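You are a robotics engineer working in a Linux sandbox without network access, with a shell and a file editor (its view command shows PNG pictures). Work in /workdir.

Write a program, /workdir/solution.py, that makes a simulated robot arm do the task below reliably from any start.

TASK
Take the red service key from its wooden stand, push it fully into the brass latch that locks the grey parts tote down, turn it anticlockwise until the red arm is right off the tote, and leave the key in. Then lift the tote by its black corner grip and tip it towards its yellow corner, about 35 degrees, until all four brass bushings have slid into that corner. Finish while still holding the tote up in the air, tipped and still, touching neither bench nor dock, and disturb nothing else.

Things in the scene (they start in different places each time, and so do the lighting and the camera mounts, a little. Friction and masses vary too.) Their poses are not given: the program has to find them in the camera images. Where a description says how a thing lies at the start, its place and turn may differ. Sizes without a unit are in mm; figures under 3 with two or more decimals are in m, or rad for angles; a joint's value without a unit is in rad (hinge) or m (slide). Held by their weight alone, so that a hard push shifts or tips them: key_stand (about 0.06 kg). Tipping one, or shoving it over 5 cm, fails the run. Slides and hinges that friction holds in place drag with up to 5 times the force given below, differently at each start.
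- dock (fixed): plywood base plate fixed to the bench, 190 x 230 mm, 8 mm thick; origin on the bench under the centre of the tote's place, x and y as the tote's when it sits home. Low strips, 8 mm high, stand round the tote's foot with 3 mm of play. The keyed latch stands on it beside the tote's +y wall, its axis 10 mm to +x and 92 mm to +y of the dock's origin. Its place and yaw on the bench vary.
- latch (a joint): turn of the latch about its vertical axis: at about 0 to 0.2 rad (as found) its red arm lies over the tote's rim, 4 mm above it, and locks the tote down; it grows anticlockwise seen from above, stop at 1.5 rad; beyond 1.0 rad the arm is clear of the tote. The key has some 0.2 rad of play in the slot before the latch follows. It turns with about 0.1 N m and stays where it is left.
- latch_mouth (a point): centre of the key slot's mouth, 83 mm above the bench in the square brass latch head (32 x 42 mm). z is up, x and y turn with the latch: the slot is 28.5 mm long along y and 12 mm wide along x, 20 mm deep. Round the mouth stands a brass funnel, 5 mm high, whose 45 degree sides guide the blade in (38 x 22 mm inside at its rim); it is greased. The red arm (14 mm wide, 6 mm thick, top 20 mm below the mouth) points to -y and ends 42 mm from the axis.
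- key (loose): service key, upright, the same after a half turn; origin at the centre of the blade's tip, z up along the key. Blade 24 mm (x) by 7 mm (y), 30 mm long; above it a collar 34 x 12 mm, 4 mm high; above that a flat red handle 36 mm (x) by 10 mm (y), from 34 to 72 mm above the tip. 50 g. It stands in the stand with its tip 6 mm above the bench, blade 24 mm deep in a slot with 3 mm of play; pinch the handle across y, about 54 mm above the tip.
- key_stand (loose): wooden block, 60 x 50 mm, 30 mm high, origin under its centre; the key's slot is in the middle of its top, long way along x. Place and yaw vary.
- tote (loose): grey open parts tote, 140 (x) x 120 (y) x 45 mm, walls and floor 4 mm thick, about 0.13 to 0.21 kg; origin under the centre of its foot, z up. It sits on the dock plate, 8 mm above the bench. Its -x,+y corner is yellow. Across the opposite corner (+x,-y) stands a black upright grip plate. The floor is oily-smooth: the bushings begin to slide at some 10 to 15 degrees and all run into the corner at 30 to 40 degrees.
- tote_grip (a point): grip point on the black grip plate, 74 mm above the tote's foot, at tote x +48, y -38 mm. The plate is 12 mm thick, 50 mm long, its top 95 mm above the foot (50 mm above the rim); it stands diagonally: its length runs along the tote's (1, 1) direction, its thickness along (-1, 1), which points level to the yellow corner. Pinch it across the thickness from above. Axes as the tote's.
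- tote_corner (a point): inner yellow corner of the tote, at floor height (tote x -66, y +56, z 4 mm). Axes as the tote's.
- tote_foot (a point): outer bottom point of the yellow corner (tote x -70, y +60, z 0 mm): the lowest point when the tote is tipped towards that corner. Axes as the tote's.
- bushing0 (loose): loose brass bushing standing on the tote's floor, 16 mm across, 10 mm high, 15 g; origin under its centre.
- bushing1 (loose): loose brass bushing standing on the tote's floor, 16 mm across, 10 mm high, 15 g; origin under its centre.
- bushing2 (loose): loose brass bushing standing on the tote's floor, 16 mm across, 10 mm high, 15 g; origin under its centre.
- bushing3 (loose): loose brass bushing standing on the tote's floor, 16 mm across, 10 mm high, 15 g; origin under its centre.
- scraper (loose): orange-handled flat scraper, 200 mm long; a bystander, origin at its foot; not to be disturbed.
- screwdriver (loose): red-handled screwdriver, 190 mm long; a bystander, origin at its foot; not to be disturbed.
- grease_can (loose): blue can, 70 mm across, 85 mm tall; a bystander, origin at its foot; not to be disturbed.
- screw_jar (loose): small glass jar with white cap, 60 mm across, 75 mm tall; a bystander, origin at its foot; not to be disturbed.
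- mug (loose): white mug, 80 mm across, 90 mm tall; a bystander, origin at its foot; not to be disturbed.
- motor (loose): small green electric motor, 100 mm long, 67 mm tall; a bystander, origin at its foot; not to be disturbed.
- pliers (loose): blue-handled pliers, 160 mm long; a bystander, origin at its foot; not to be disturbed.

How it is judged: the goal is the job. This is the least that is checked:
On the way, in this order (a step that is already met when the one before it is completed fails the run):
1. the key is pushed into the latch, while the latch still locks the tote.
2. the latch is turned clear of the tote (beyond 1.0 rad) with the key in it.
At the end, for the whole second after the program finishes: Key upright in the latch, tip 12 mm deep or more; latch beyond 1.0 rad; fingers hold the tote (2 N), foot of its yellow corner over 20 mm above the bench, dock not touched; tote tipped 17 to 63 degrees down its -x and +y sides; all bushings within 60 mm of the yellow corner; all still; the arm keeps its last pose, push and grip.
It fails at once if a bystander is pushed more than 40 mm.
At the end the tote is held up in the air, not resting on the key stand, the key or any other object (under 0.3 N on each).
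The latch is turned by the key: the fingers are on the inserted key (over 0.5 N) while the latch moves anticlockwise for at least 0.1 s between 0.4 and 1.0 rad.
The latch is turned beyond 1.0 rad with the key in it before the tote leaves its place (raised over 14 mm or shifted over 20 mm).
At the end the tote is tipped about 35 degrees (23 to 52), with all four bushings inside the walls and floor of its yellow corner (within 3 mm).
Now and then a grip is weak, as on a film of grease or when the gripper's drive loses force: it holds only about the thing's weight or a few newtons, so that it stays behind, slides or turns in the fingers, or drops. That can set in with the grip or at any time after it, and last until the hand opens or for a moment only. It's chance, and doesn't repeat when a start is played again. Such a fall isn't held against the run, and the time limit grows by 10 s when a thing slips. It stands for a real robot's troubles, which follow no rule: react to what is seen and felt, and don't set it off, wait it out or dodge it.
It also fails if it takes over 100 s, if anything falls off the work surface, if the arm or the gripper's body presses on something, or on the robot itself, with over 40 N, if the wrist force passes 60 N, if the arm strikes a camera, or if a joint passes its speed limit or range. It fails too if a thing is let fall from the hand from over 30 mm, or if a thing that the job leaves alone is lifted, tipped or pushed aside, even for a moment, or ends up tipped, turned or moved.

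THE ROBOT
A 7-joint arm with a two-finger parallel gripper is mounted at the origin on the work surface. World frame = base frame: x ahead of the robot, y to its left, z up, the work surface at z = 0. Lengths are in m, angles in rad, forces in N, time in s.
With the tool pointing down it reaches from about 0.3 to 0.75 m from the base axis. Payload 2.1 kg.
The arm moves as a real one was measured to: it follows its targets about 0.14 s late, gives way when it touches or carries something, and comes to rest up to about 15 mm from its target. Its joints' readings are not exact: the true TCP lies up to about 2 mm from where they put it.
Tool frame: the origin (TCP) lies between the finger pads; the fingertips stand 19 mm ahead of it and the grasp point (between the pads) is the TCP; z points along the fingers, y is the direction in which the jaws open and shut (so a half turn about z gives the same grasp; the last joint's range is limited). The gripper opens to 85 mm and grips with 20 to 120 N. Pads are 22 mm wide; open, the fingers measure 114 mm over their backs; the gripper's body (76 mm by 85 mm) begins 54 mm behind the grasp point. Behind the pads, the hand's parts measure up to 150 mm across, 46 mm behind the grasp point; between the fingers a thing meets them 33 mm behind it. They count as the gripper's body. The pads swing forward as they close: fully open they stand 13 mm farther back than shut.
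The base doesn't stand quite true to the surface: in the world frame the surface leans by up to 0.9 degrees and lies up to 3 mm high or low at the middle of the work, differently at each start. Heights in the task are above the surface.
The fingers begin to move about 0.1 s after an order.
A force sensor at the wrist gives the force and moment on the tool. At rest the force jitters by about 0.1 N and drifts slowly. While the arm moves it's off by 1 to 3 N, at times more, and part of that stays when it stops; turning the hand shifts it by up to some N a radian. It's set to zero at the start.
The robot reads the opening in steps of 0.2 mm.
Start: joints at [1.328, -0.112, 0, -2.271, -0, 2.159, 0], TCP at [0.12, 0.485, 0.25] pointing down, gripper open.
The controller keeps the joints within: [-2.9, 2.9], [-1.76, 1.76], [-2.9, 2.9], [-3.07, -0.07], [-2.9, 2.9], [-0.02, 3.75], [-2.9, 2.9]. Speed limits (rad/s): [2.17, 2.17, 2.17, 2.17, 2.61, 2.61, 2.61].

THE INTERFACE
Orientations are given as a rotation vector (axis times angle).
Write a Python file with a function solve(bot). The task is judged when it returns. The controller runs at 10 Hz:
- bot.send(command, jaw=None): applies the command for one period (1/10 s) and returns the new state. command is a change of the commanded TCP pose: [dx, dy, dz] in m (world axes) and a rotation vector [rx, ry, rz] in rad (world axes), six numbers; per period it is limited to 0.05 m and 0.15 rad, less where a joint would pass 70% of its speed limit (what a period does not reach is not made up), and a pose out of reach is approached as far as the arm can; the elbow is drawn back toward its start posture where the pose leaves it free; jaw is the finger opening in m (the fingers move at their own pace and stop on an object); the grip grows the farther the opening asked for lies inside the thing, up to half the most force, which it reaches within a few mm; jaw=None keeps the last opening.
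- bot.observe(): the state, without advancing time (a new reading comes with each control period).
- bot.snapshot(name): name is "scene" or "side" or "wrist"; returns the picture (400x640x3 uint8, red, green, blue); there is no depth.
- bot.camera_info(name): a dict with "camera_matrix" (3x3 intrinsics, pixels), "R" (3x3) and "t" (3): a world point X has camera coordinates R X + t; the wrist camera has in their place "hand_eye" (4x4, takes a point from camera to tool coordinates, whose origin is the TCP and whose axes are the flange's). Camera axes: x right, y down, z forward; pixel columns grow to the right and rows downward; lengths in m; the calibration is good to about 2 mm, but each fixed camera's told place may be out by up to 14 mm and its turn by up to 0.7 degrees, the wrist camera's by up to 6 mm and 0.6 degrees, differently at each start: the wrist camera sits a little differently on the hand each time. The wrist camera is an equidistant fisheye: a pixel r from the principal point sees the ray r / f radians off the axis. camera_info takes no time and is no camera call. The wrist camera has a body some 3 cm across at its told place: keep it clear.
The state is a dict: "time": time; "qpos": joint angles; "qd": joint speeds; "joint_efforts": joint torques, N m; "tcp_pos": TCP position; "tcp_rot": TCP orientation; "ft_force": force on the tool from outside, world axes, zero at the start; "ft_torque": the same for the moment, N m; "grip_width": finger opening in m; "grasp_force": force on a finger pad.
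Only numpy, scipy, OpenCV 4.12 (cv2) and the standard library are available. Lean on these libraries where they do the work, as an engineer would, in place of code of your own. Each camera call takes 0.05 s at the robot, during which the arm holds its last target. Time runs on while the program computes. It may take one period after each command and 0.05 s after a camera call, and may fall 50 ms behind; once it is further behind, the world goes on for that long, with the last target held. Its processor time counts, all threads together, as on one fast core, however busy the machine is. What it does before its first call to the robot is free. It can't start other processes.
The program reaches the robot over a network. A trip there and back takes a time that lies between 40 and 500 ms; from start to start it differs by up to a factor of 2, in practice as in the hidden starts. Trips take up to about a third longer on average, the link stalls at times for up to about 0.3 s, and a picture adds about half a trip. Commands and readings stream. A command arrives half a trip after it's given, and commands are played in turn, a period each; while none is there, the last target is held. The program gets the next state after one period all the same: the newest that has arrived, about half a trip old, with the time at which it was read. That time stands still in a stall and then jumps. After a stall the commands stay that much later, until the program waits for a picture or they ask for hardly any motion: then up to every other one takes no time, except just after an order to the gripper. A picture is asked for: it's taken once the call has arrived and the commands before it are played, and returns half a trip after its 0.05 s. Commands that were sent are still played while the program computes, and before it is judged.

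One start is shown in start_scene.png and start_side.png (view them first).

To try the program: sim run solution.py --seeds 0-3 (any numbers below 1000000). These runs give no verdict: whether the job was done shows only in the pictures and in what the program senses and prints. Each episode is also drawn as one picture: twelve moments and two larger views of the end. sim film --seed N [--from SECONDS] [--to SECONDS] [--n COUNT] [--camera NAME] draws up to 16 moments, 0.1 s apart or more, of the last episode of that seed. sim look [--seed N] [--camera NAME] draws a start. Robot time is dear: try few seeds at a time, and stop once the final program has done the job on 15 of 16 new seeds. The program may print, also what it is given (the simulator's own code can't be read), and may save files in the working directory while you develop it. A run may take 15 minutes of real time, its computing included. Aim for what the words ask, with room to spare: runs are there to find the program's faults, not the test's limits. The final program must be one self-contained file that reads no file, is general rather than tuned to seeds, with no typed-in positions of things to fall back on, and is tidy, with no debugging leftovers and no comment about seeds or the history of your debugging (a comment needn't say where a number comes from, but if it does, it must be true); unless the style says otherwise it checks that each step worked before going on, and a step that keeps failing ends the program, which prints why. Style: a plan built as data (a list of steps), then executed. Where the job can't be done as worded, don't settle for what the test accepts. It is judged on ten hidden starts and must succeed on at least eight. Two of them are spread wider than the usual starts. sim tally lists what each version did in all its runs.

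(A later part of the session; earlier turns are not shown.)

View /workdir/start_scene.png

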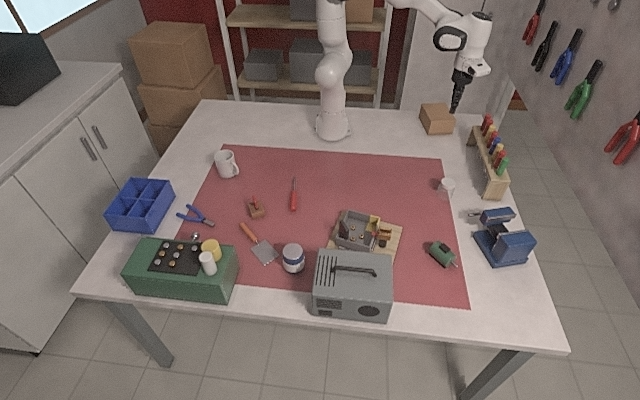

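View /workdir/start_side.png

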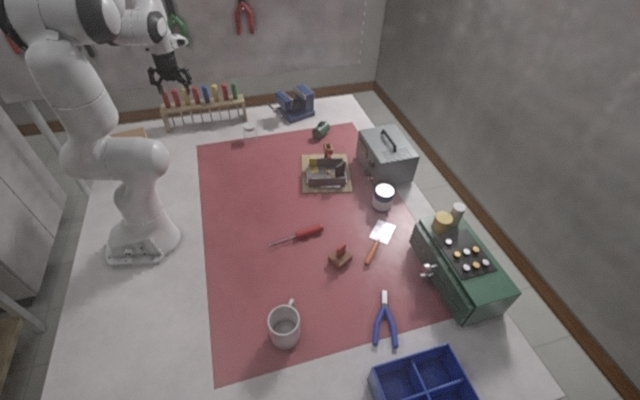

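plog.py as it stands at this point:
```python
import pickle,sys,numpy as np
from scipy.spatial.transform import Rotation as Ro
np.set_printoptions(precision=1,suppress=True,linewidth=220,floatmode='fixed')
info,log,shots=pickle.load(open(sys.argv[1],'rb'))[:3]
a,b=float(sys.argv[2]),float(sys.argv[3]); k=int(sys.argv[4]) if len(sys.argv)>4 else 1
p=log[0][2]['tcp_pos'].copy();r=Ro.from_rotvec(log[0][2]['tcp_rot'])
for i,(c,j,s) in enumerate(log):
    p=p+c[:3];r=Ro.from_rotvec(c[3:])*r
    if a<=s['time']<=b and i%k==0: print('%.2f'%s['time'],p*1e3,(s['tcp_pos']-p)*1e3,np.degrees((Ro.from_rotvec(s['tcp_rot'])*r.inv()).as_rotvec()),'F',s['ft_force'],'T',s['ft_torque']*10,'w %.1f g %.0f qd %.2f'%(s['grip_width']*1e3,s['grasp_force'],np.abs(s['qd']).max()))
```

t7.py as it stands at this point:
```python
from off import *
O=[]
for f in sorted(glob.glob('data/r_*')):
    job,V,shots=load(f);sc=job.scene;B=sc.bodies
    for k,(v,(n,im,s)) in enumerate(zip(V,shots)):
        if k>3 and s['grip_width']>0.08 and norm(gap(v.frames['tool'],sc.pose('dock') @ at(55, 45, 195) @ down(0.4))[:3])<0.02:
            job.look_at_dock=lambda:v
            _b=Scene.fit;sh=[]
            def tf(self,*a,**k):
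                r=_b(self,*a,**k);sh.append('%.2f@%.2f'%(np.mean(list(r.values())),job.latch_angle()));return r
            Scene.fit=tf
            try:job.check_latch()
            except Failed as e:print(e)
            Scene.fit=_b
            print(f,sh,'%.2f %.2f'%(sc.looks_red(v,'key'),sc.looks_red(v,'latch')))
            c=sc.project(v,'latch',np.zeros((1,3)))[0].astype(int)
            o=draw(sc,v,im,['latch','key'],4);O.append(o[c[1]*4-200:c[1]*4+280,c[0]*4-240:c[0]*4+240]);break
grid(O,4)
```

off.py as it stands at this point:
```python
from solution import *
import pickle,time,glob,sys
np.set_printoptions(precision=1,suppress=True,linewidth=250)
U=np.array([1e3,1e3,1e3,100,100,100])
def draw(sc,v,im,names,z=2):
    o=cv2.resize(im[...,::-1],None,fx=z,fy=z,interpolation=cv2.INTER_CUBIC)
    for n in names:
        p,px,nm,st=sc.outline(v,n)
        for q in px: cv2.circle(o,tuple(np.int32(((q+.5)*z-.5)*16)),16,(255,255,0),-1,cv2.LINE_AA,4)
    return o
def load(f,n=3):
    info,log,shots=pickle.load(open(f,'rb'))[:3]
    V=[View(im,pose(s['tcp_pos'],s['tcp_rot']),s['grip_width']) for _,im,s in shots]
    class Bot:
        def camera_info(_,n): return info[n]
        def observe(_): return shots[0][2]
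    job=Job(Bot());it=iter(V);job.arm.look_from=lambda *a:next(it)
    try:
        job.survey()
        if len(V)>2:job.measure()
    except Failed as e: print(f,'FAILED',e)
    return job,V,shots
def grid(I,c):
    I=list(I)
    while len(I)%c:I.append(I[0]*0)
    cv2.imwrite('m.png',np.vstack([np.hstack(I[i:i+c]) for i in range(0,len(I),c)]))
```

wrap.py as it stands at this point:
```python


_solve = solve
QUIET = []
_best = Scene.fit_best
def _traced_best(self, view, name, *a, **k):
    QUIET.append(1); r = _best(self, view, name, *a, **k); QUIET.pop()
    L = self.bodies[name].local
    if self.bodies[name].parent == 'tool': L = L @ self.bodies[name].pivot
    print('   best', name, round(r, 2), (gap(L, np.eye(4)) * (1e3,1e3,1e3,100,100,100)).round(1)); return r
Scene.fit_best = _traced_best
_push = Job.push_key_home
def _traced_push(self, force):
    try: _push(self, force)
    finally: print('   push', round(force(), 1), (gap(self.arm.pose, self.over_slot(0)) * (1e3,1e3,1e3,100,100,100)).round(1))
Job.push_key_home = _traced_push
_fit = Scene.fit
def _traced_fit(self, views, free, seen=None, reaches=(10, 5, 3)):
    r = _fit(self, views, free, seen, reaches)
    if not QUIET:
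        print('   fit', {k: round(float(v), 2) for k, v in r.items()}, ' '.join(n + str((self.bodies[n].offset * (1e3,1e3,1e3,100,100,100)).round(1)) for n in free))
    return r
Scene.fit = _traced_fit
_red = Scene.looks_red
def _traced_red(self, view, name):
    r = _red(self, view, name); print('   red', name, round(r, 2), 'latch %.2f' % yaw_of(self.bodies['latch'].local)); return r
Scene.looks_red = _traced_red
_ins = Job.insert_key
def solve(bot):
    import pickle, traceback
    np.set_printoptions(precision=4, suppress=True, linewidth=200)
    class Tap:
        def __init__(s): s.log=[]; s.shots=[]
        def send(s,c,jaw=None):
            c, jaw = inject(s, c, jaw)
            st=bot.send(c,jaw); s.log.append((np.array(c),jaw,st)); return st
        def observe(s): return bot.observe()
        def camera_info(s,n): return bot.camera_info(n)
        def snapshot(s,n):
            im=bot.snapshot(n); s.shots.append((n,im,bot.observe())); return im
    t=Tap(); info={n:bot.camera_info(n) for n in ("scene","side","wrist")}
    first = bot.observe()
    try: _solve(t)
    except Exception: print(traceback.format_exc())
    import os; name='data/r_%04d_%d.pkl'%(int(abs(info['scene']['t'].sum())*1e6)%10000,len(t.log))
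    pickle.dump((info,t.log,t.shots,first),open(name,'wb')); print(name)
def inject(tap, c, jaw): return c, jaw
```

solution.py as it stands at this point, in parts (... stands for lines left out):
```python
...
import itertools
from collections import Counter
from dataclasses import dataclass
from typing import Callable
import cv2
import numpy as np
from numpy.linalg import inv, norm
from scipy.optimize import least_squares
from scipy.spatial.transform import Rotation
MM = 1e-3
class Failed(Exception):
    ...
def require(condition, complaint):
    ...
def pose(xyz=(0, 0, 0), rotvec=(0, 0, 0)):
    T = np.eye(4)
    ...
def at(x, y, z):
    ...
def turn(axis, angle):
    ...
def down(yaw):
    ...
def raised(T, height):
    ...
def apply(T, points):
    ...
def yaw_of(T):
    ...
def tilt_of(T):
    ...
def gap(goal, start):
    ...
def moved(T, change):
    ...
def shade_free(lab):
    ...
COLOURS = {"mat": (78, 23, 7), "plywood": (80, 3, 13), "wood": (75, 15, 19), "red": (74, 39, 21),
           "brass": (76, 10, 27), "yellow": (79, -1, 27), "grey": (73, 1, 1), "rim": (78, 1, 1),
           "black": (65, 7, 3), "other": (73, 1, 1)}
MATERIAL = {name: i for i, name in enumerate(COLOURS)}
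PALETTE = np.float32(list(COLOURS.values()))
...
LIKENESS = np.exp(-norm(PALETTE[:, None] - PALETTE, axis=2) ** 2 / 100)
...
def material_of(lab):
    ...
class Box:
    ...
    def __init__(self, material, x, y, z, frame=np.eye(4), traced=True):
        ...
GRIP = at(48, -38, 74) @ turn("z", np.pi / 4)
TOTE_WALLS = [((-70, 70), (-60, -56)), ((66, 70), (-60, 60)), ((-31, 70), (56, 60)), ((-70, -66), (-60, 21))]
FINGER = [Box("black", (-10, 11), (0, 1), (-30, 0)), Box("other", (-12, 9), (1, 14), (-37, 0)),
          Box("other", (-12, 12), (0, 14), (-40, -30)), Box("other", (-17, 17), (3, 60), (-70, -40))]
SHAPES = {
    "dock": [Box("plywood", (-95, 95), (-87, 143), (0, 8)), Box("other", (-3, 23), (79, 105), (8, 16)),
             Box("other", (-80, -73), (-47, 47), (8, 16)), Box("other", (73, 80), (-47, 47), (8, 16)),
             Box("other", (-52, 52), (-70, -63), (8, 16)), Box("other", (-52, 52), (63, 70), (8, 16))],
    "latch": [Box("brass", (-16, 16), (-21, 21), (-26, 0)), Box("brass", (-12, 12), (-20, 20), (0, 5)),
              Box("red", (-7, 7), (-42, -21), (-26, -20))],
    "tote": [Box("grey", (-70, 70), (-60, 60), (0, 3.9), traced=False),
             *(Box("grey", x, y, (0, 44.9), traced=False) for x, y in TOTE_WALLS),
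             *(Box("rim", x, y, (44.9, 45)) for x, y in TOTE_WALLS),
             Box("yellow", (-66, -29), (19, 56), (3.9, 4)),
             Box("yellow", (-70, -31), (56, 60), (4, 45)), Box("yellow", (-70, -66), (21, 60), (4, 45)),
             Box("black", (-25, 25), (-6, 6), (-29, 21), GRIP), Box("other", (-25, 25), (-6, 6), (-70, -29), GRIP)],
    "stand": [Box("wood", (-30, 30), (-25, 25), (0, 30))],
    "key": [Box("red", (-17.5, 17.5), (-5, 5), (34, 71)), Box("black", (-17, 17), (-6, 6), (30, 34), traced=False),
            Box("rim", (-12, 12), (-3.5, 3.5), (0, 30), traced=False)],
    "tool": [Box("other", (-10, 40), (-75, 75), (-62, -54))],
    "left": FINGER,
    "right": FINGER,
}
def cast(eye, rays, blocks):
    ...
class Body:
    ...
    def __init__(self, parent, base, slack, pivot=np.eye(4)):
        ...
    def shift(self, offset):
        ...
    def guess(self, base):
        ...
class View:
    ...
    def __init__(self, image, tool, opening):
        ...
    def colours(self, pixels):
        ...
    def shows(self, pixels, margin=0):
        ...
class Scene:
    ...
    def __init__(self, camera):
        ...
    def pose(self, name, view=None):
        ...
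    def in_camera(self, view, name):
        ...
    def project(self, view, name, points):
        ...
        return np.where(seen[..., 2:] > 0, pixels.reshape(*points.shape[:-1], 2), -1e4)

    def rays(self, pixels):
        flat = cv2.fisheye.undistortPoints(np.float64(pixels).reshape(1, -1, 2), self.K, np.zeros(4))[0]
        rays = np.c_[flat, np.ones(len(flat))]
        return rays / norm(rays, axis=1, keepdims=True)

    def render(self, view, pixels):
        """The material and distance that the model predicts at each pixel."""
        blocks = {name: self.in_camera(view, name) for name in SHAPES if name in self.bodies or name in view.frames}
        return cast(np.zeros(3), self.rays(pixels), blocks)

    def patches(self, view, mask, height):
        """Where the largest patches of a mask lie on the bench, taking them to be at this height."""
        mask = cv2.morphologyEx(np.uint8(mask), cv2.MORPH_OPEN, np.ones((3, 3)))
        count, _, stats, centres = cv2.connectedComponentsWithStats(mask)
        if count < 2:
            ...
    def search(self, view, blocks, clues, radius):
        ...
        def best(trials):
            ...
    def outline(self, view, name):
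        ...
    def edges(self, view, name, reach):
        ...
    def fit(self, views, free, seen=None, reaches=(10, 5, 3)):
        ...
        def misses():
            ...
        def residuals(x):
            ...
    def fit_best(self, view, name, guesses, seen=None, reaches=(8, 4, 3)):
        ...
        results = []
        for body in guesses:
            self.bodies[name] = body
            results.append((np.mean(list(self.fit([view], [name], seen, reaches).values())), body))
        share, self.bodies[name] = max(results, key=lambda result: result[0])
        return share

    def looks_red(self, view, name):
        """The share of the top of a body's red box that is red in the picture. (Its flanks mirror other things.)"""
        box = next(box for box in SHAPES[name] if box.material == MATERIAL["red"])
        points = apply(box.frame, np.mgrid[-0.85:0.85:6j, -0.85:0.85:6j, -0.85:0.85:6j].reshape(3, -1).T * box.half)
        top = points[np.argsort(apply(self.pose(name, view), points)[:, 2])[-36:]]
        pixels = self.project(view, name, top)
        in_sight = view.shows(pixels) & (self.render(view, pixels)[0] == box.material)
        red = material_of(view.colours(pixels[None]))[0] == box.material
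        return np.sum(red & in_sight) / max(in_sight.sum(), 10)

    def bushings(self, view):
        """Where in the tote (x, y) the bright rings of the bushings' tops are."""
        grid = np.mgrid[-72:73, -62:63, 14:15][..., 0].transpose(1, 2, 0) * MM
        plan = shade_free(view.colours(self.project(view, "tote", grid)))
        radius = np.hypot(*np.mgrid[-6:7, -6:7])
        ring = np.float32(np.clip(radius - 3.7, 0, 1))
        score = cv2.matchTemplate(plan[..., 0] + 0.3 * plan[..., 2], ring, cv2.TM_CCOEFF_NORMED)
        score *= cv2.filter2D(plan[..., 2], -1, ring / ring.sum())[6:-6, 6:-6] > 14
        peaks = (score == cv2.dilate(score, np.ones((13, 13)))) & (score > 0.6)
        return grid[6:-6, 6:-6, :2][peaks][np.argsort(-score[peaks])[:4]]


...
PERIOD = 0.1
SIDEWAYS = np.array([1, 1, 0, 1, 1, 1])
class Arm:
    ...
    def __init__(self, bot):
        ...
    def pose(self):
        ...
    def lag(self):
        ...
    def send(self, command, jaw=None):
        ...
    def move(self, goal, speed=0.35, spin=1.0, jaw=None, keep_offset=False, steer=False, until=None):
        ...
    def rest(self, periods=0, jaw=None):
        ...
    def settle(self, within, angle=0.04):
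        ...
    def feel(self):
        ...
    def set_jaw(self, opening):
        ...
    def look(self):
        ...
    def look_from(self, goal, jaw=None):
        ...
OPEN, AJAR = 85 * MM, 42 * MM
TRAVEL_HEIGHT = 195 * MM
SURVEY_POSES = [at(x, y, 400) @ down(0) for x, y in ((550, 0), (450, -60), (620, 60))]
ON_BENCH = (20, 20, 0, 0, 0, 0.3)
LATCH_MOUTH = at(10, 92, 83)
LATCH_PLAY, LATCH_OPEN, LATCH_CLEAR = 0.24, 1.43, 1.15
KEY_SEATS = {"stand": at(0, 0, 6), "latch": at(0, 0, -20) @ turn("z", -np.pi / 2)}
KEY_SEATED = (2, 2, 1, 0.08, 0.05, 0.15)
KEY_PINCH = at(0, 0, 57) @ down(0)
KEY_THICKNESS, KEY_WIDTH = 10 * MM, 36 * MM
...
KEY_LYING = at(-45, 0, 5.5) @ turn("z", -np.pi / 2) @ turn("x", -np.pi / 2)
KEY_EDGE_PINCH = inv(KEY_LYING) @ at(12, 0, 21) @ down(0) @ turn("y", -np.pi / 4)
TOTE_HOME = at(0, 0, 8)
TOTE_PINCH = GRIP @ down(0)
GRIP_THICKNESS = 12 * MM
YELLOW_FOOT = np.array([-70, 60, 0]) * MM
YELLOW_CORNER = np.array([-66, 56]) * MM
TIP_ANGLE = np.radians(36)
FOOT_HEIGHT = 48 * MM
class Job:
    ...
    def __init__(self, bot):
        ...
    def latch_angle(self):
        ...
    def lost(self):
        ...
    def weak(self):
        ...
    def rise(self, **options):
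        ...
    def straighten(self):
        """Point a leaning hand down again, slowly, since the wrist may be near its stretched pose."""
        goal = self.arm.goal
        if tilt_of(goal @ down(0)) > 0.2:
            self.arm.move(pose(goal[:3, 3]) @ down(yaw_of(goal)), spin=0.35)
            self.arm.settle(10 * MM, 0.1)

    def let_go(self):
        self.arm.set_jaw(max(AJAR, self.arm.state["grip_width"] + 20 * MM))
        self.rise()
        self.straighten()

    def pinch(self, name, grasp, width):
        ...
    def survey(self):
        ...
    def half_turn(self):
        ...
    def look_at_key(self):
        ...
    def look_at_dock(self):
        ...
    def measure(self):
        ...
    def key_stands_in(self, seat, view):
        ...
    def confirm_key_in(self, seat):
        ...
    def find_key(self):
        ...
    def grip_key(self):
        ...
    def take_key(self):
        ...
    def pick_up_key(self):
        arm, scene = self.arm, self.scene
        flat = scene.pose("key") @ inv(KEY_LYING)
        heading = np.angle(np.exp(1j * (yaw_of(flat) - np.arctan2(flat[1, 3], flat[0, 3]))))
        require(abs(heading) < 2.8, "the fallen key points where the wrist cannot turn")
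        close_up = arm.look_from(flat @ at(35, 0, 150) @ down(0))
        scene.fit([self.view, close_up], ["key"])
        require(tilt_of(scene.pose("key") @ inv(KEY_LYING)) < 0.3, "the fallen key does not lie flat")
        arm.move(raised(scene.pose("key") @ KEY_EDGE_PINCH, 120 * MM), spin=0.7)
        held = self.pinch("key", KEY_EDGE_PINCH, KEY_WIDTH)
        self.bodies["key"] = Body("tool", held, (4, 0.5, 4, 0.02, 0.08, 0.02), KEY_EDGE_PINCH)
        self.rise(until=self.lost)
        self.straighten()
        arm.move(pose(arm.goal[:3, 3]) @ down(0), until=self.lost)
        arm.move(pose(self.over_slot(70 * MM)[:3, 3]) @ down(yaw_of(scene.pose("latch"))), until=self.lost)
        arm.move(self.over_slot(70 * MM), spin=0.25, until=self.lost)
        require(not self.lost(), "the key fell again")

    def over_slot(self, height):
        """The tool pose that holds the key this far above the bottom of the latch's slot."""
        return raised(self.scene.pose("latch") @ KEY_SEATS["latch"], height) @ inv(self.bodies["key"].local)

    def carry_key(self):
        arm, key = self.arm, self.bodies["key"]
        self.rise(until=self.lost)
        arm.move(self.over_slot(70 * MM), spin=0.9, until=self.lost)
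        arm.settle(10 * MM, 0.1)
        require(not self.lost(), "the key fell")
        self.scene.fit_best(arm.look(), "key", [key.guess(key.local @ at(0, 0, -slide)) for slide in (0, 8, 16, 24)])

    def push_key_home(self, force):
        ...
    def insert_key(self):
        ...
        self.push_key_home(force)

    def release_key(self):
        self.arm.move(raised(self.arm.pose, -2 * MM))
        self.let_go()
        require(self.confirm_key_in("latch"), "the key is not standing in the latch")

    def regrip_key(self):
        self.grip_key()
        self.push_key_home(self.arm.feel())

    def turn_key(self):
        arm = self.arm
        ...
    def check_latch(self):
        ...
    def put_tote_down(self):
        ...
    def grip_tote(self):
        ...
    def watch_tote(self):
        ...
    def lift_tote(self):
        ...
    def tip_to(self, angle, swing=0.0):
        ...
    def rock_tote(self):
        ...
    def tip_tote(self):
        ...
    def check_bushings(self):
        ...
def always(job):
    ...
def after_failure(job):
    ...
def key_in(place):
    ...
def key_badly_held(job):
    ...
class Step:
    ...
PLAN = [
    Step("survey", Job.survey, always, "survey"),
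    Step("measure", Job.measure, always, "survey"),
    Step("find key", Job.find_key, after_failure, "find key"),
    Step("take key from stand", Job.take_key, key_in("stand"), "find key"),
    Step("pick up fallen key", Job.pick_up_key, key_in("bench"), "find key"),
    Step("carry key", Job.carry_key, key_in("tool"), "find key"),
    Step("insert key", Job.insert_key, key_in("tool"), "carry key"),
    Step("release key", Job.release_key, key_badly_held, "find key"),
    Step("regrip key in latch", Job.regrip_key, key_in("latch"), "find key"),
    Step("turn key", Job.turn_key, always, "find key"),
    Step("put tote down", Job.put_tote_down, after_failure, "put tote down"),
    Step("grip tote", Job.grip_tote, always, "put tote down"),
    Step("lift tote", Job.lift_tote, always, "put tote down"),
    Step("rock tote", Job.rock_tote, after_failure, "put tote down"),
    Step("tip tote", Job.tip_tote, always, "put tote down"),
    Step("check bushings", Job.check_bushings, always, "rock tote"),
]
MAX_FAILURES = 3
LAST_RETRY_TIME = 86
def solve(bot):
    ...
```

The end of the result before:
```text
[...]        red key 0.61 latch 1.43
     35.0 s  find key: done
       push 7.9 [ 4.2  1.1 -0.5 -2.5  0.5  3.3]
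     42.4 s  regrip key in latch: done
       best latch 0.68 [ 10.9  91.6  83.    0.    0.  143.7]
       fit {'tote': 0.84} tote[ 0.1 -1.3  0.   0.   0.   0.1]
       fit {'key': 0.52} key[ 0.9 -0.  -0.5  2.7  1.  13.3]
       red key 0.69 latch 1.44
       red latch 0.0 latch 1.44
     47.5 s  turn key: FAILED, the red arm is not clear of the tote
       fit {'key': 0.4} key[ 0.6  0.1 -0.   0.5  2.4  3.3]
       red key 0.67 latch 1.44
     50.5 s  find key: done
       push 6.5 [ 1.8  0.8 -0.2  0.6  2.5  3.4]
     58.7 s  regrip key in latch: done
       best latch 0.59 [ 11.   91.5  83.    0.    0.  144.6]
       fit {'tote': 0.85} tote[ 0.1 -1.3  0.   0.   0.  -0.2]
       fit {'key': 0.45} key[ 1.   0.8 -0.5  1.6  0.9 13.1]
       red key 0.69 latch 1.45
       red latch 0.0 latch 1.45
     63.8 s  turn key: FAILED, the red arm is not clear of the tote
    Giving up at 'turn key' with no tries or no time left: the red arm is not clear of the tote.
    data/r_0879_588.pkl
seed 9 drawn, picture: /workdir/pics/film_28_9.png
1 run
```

```bash
cd /workdir; sim film --seed 8 --from 33 --to 39 --n 4 --camera wrist; sim film --seed 8 --from 50 --to 58 --n 12 --camera wrist; python3 plog.py data/r_8360_546.pkl 34.3 35.3 | cut -c1-160
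```

View /workdir/pics/part_2_8.png

View /workdir/pics/part_3_8.png

```text
picture: /workdir/pics/part_2_8.png
picture: /workdir/pics/part_3_8.png
34.33 [453.7 -69.6  16.1] [-2.0 -0.6  2.2] [0.4 0.6 0.4] F [ 0.3 -0.0 -0.8] T [13.6 -0.8  0.2] w 56.1 g 0 qd 0.03
34.41 [453.7 -69.6  16.1] [-1.8 -0.7  2.2] [0.4 0.6 0.4] F [-0.1  0.0 -0.6] T [13.4 -0.6  0.3] w 56.1 g 0 qd 0.03
34.53 [453.7 -69.6  16.1] [-1.6 -0.7  2.3] [0.4 0.5 0.5] F [ 0.3  0.2 -0.7] T [13.5 -0.6  0.2] w 51.2 g 0 qd 0.03
34.63 [453.7 -69.6  16.1] [-1.5 -0.9  2.3] [0.3 0.5 0.5] F [ 0.7 -0.1 -0.7] T [13.0 -2.1  1.7] w 36.6 g 1 qd 0.03
34.67 [453.7 -69.6  16.1] [-1.3 -0.9  2.6] [0.3 0.5 0.5] F [0.2 0.4 1.1] T [11.1 -0.5  0.2] w 33.3 g 59 qd 0.04
34.82 [453.7 -69.6  16.1] [-1.0 -0.9  2.7] [0.2 0.5 0.6] F [-0.0  0.1 -0.4] T [13.1 -0.1 -0.0] w 33.3 g 59 qd 0.02
34.92 [453.7 -69.6  16.1] [-0.9 -0.9  2.7] [0.2 0.4 0.6] F [ 0.0  0.1 -0.3] T [13.2 -0.2 -0.1] w 33.3 g 59 qd 0.02
35.02 [453.7 -69.6  16.1] [-0.8 -1.0  2.7] [0.2 0.4 0.6] F [-0.1  0.1 -0.5] T [13.3 -0.2 -0.2] w 33.3 g 59 qd 0.02
35.10 [453.6 -69.6  21.0] [-0.5 -1.1 -2.2] [0.2 0.4 0.6] F [-0.2 -0.0 -0.3] T [13.1 -0.1 -0.1] w 33.3 g 59 qd 0.02
35.23 [453.4 -69.6  31.0] [ -0.1  -1.2 -12.2] [0.1 0.3 0.6] F [-0.1 -0.1 -0.4] T [13.2 -0.1 -0.1] w 33.3 g 59 qd 0.02
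```

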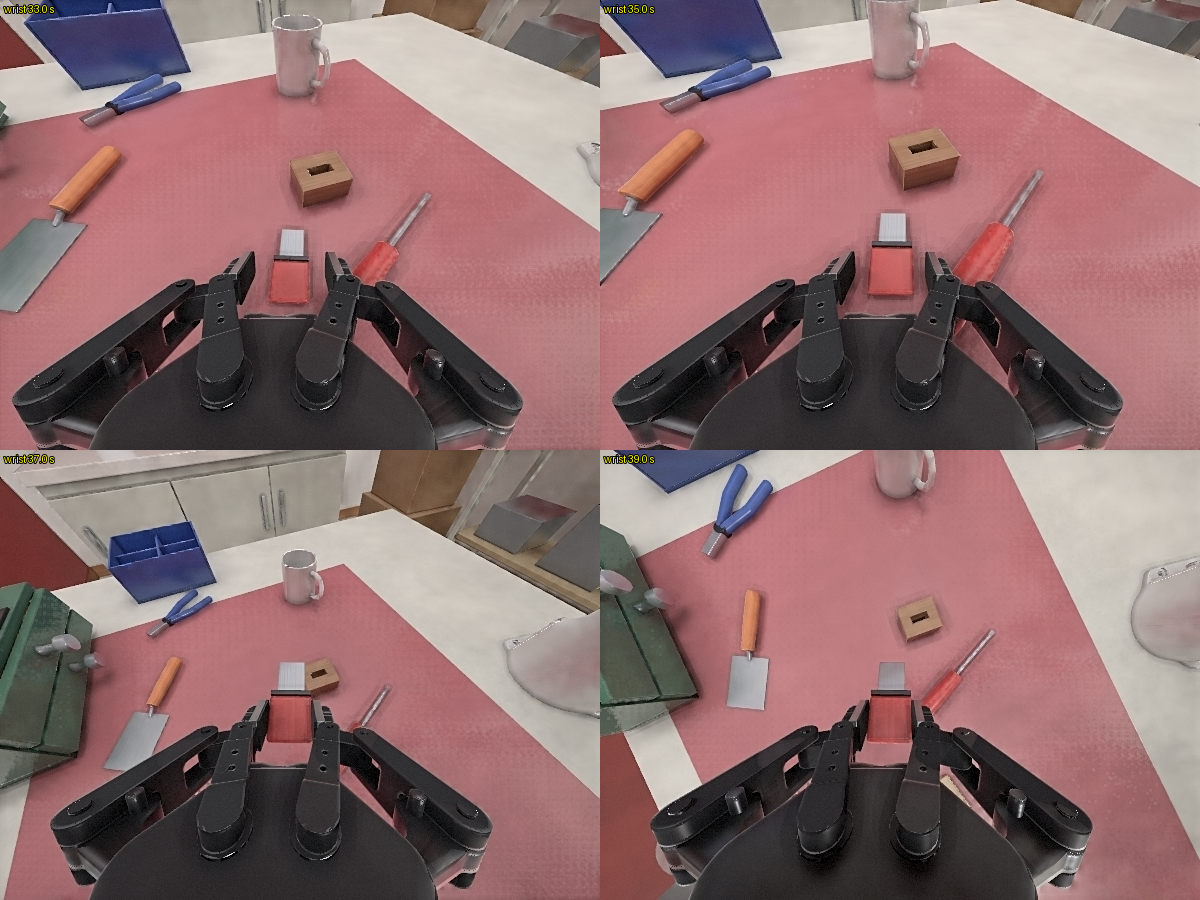

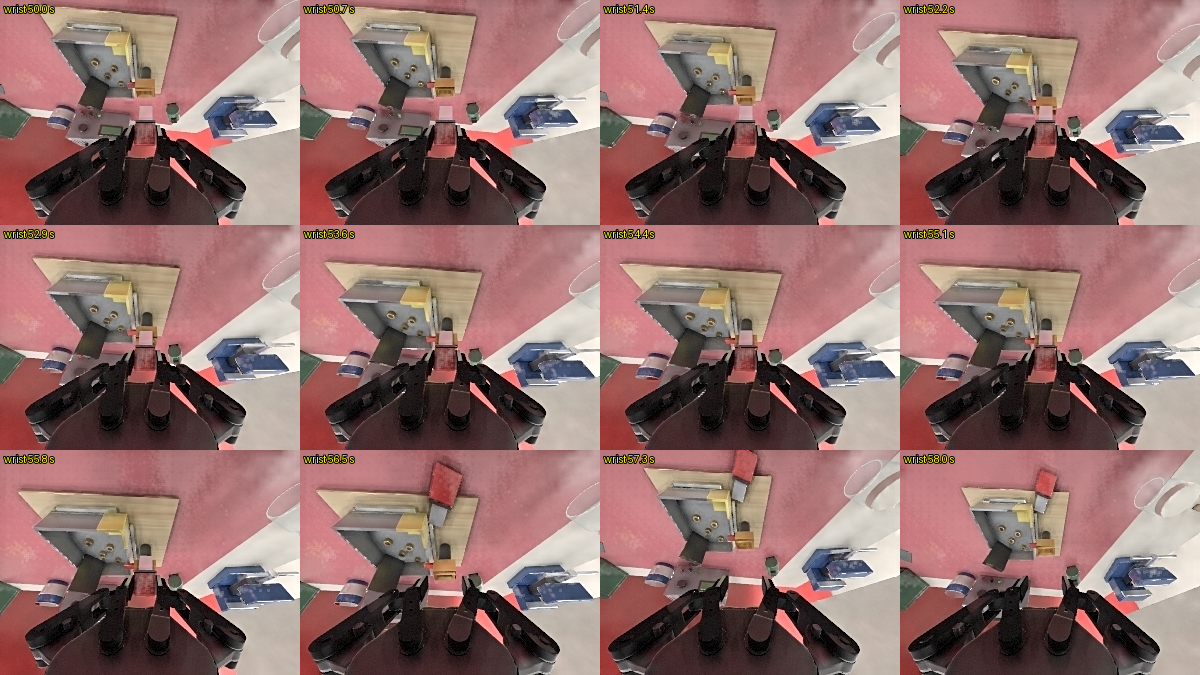

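```bash
cd /workdir; python3 - <<'E'
s=open('solution.py').read()
s=s.replace('''    def render(self, view, pixels):
        """The material and distance that the model predicts at each pixel."""
        blocks = {name: self.in_camera(view, name) for name in SHAPES if name in self.bodies or name in view.frames}
        return cast(np.zeros(3), self.rays(pixels), blocks)
''','''    def render(self, view, pixels, without=None):
        """The material and distance that the model predicts at each pixel."""
        names = [name for name in SHAPES if name != without and (name in self.bodies or name in view.frames)]
        return cast(np.zeros(3), self.rays(pixels), {name: self.in_camera(view, name) for name in names})
''')
i=s.index('    def looks_red(');j=s.index('    def bushings')
s=s[:i]+'''    def looks_red(self, view, name):
        """The share of the top of a body's red box that is clearly redder than what would be there without it."""
        box = next(box for box in SHAPES[name] if box.material == MATERIAL["red"])
        points = apply(box.frame, np.mgrid[-0.85:0.85:6j, -0.85:0.85:6j, -0.85:0.85:6j].reshape(3, -1).T * box.half)
        top = points[np.argsort(apply(self.pose(name, view), points)[:, 2])[-36:]]
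        pixels = self.project(view, name, top)
        behind = PALETTE[self.render(view, pixels, without=name)[0]]
        to_red, to_seen = PALETTE[box.material] - behind, shade_free(view.colours(pixels[None]))[0] - behind
        red = np.vecdot(to_seen, to_red) > 0.35 * np.vecdot(to_red, to_red)
        in_sight = view.shows(pixels) & (self.render(view, pixels)[0] == box.material)
        return np.sum(red & in_sight) / max(in_sight.sum(), 10)

'''+s[j:]
i=s.index('        self.bodies["key"] = Body("tool", held, (4, 0.5');j=s.index('    def over_slot')
s=s[:i]+'''        self.bodies["key"] = Body("tool", held, (0, 0, 6, 0, 0, 0))
        self.rise(until=self.lost)
        self.straighten()
        # Unwinding the wrist a little first keeps it from taking the short way round, past its stop.
        arm.move(pose(arm.goal[:3, 3]) @ down(np.clip(yaw_of(arm.goal), -2, 2)), until=self.lost)
        above = self.over_slot(70 * MM)
        arm.move(pose(above[:3, 3]) @ down(yaw_of(above)), until=self.lost)
        arm.move(above, spin=0.3, until=self.lost)
        require(not self.lost(), "the key fell again")

'''+s[j:]
i=s.index('    def carry_key(');j=s.index('    def regrip_key')
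s=s[:i]+'''    def measure_slide(self, slides):
        """See how far the key has slid out of the fingers, starting from these guesses (mm)."""
        key = self.bodies["key"]
        self.scene.fit_best(self.arm.look(), "key", [key.guess(key.local @ at(0, 0, -slide)) for slide in slides])

    def carry_key(self):
        self.rise(until=self.lost)
        self.arm.move(self.over_slot(70 * MM), spin=0.9, until=self.lost)
        self.arm.settle(10 * MM, 0.1)
        require(not self.lost(), "the key fell")
        self.measure_slide((0, 8, 16, 24))

    def push_key_home(self, force):
        arm = self.arm
        below = gap(self.over_slot(-14 * MM), arm.goal)[2]
        arm.move(raised(arm.goal, below), speed=0.03, keep_offset=True, until=lambda: force() > 8 or self.lost())
        arm.rest()
        require(not self.lost(), "the key slipped out of the fingers")
        if gap(arm.pose, self.over_slot(0))[2] < -6 * MM:
            self.measure_slide((0, -7, -14))
        require(abs(gap(arm.pose, self.over_slot(0))[2]) < 7 * MM, "the key has not stopped on the bottom of the slot")

    def insert_key(self):
        arm = self.arm
        arm.move(self.over_slot(65 * MM), keep_offset=True)
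        force = arm.feel()
        arm.move(self.over_slot(30 * MM), speed=0.04, steer=True, until=lambda: force() > 6 or self.lost())
        if norm(gap(arm.goal, arm.pose)[:2]) > 3 * MM and not self.lost():
            arm.settle(2.5 * MM)
        self.push_key_home(force)

    def release_key(self):
        arm = self.arm
        arm.move(raised(arm.goal, gap(arm.pose, arm.goal)[2] - 3 * MM), keep_offset=True)
        self.let_go()
        require(self.confirm_key_in("latch"), "the key is not standing in the latch")

'''+s[j:]
s=s.replace('''        self.arm.set_jaw(max(AJAR, self.arm.state["grip_width"] + 20 * MM))
        self.rise()
''','''        self.arm.set_jaw(max(AJAR, self.arm.state["grip_width"] + 20 * MM))
        self.rise(keep_offset=True)
''').replace("down(yaw_of(goal)), spin=0.35)","down(yaw_of(goal)), spin=0.45)")
open('solution.py','w').write(s)
w=open('wrap.py').read()
w=w.replace("    except Exception: print(traceback.format_exc())","    except BaseException: print(traceback.format_exc()[-600:])")
open('wrap.py','w').write(w)
E
python3 t7.py; cat > t8.py <<'E'
from off import *
for f in sorted(glob.glob('data/r_*')):
    job,V,shots=load(f);sc=job.scene;B=sc.bodies
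    for v,(n,im,s) in zip(V,shots):
        if s['grasp_force']>20 and 0.008<s['grip_width']<0.0105:
            out=[]
            for z in (-14,-7,0,8,16,24):
                B['key']=Body('tool',at(0,0,z)@inv(KEY_PINCH),(1,0,6,0,.03,0),KEY_PINCH)
                a=sc.fit([v],['key'],reaches=(8,4,3))['key'];out.append('%.2f@%.0f'%(a,(B['key'].local@KEY_PINCH)[2,3]*1e3))
            print(f,out)
E
python3 t8.py
```

```text
data/r_0094_432.pkl ['0.19@0.14', '0.25@0.15', '0.12@0.75', '0.42@1.38', '0.85@1.42', '0.73@1.42', '0.64@1.42'] 0.97 1.00
data/r_0879_588.pkl ['0.08@-0.04', '0.13@0.11', '0.07@0.70', '0.64@1.43', '0.57@1.42', '0.83@1.43', '0.46@1.43'] 0.97 0.87
data/r_3947_411.pkl ['0.09@0.02', '0.11@0.06', '0.09@0.75', '0.15@1.41', '0.45@1.44', '0.87@1.44', '0.84@1.44'] 1.00 0.97
data/r_5324_427.pkl ['0.14@0.04', '0.23@0.07', '0.13@0.94', '0.62@1.40', '0.65@1.41', '0.80@1.41', '0.68@1.41'] 1.00 0.93
data/r_5749_412.pkl ['0.22@0.10', '0.25@0.12', '0.10@0.82', '0.77@1.40', '0.73@1.40', '0.74@1.40', '0.42@1.40'] 1.00 0.97
data/r_5749_781.pkl ['0.20@0.09', '0.25@0.11', '0.09@0.83', '0.76@1.39', '0.76@1.40', '0.71@1.39', '0.48@1.39'] 1.00 0.97
data/r_6541_411.pkl ['0.12@-0.02', '0.18@0.15', '0.06@0.94', '0.52@1.45', '0.48@1.45', '0.81@1.45', '0.84@1.45'] 1.00 1.00
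data/r_7105_514.pkl ['0.13@0.01', '0.09@0.14', '0.11@0.92', '0.11@1.14', '0.36@1.40', '0.79@1.40', '0.50@1.40'] 1.00 0.97
data/r_8360_402.pkl ['0.12@0.05', '0.16@0.08', '0.10@0.94', '0.14@1.08', '0.51@1.43', '0.80@1.43', '0.61@1.43'] 1.00 1.00
data/r_0094_432.pkl ['0.21@-14', '0.32@2', '0.36@3', '0.38@3', '0.08@14', '0.03@24']
data/r_0879_588.pkl ['0.19@-14', '0.10@-7', '0.19@1', '0.26@2', '0.05@15', '0.03@24']
data/r_3947_411.pkl ['0.35@-14', '0.31@-10', '0.61@2', '0.61@3', '0.50@3', '0.10@24']
data/r_5324_427.pkl ['0.20@-14', '0.11@-7', '0.26@2', '0.24@2', '0.15@15', '0.05@23']
data/r_5749_412.pkl ['0.29@-13', '0.67@1', '0.68@1', '0.56@2', '0.19@15', '0.12@23']
data/r_5749_781.pkl ['0.31@-14', '0.64@-0', '0.64@-0', '0.68@1', '0.13@15', '0.06@24']
data/r_6541_411.pkl ['0.11@-14', '0.71@1', '0.62@1', '0.68@2', '0.16@15', '0.11@24']
data/r_7105_514.pkl ['0.35@-6', '0.33@-5', '0.31@-2', '0.31@-1', '0.05@15', '0.07@24']
data/r_8360_402.pkl ['0.32@-14', '0.37@-7', '0.55@5', '0.53@5', '0.47@6', '0.13@22']
```

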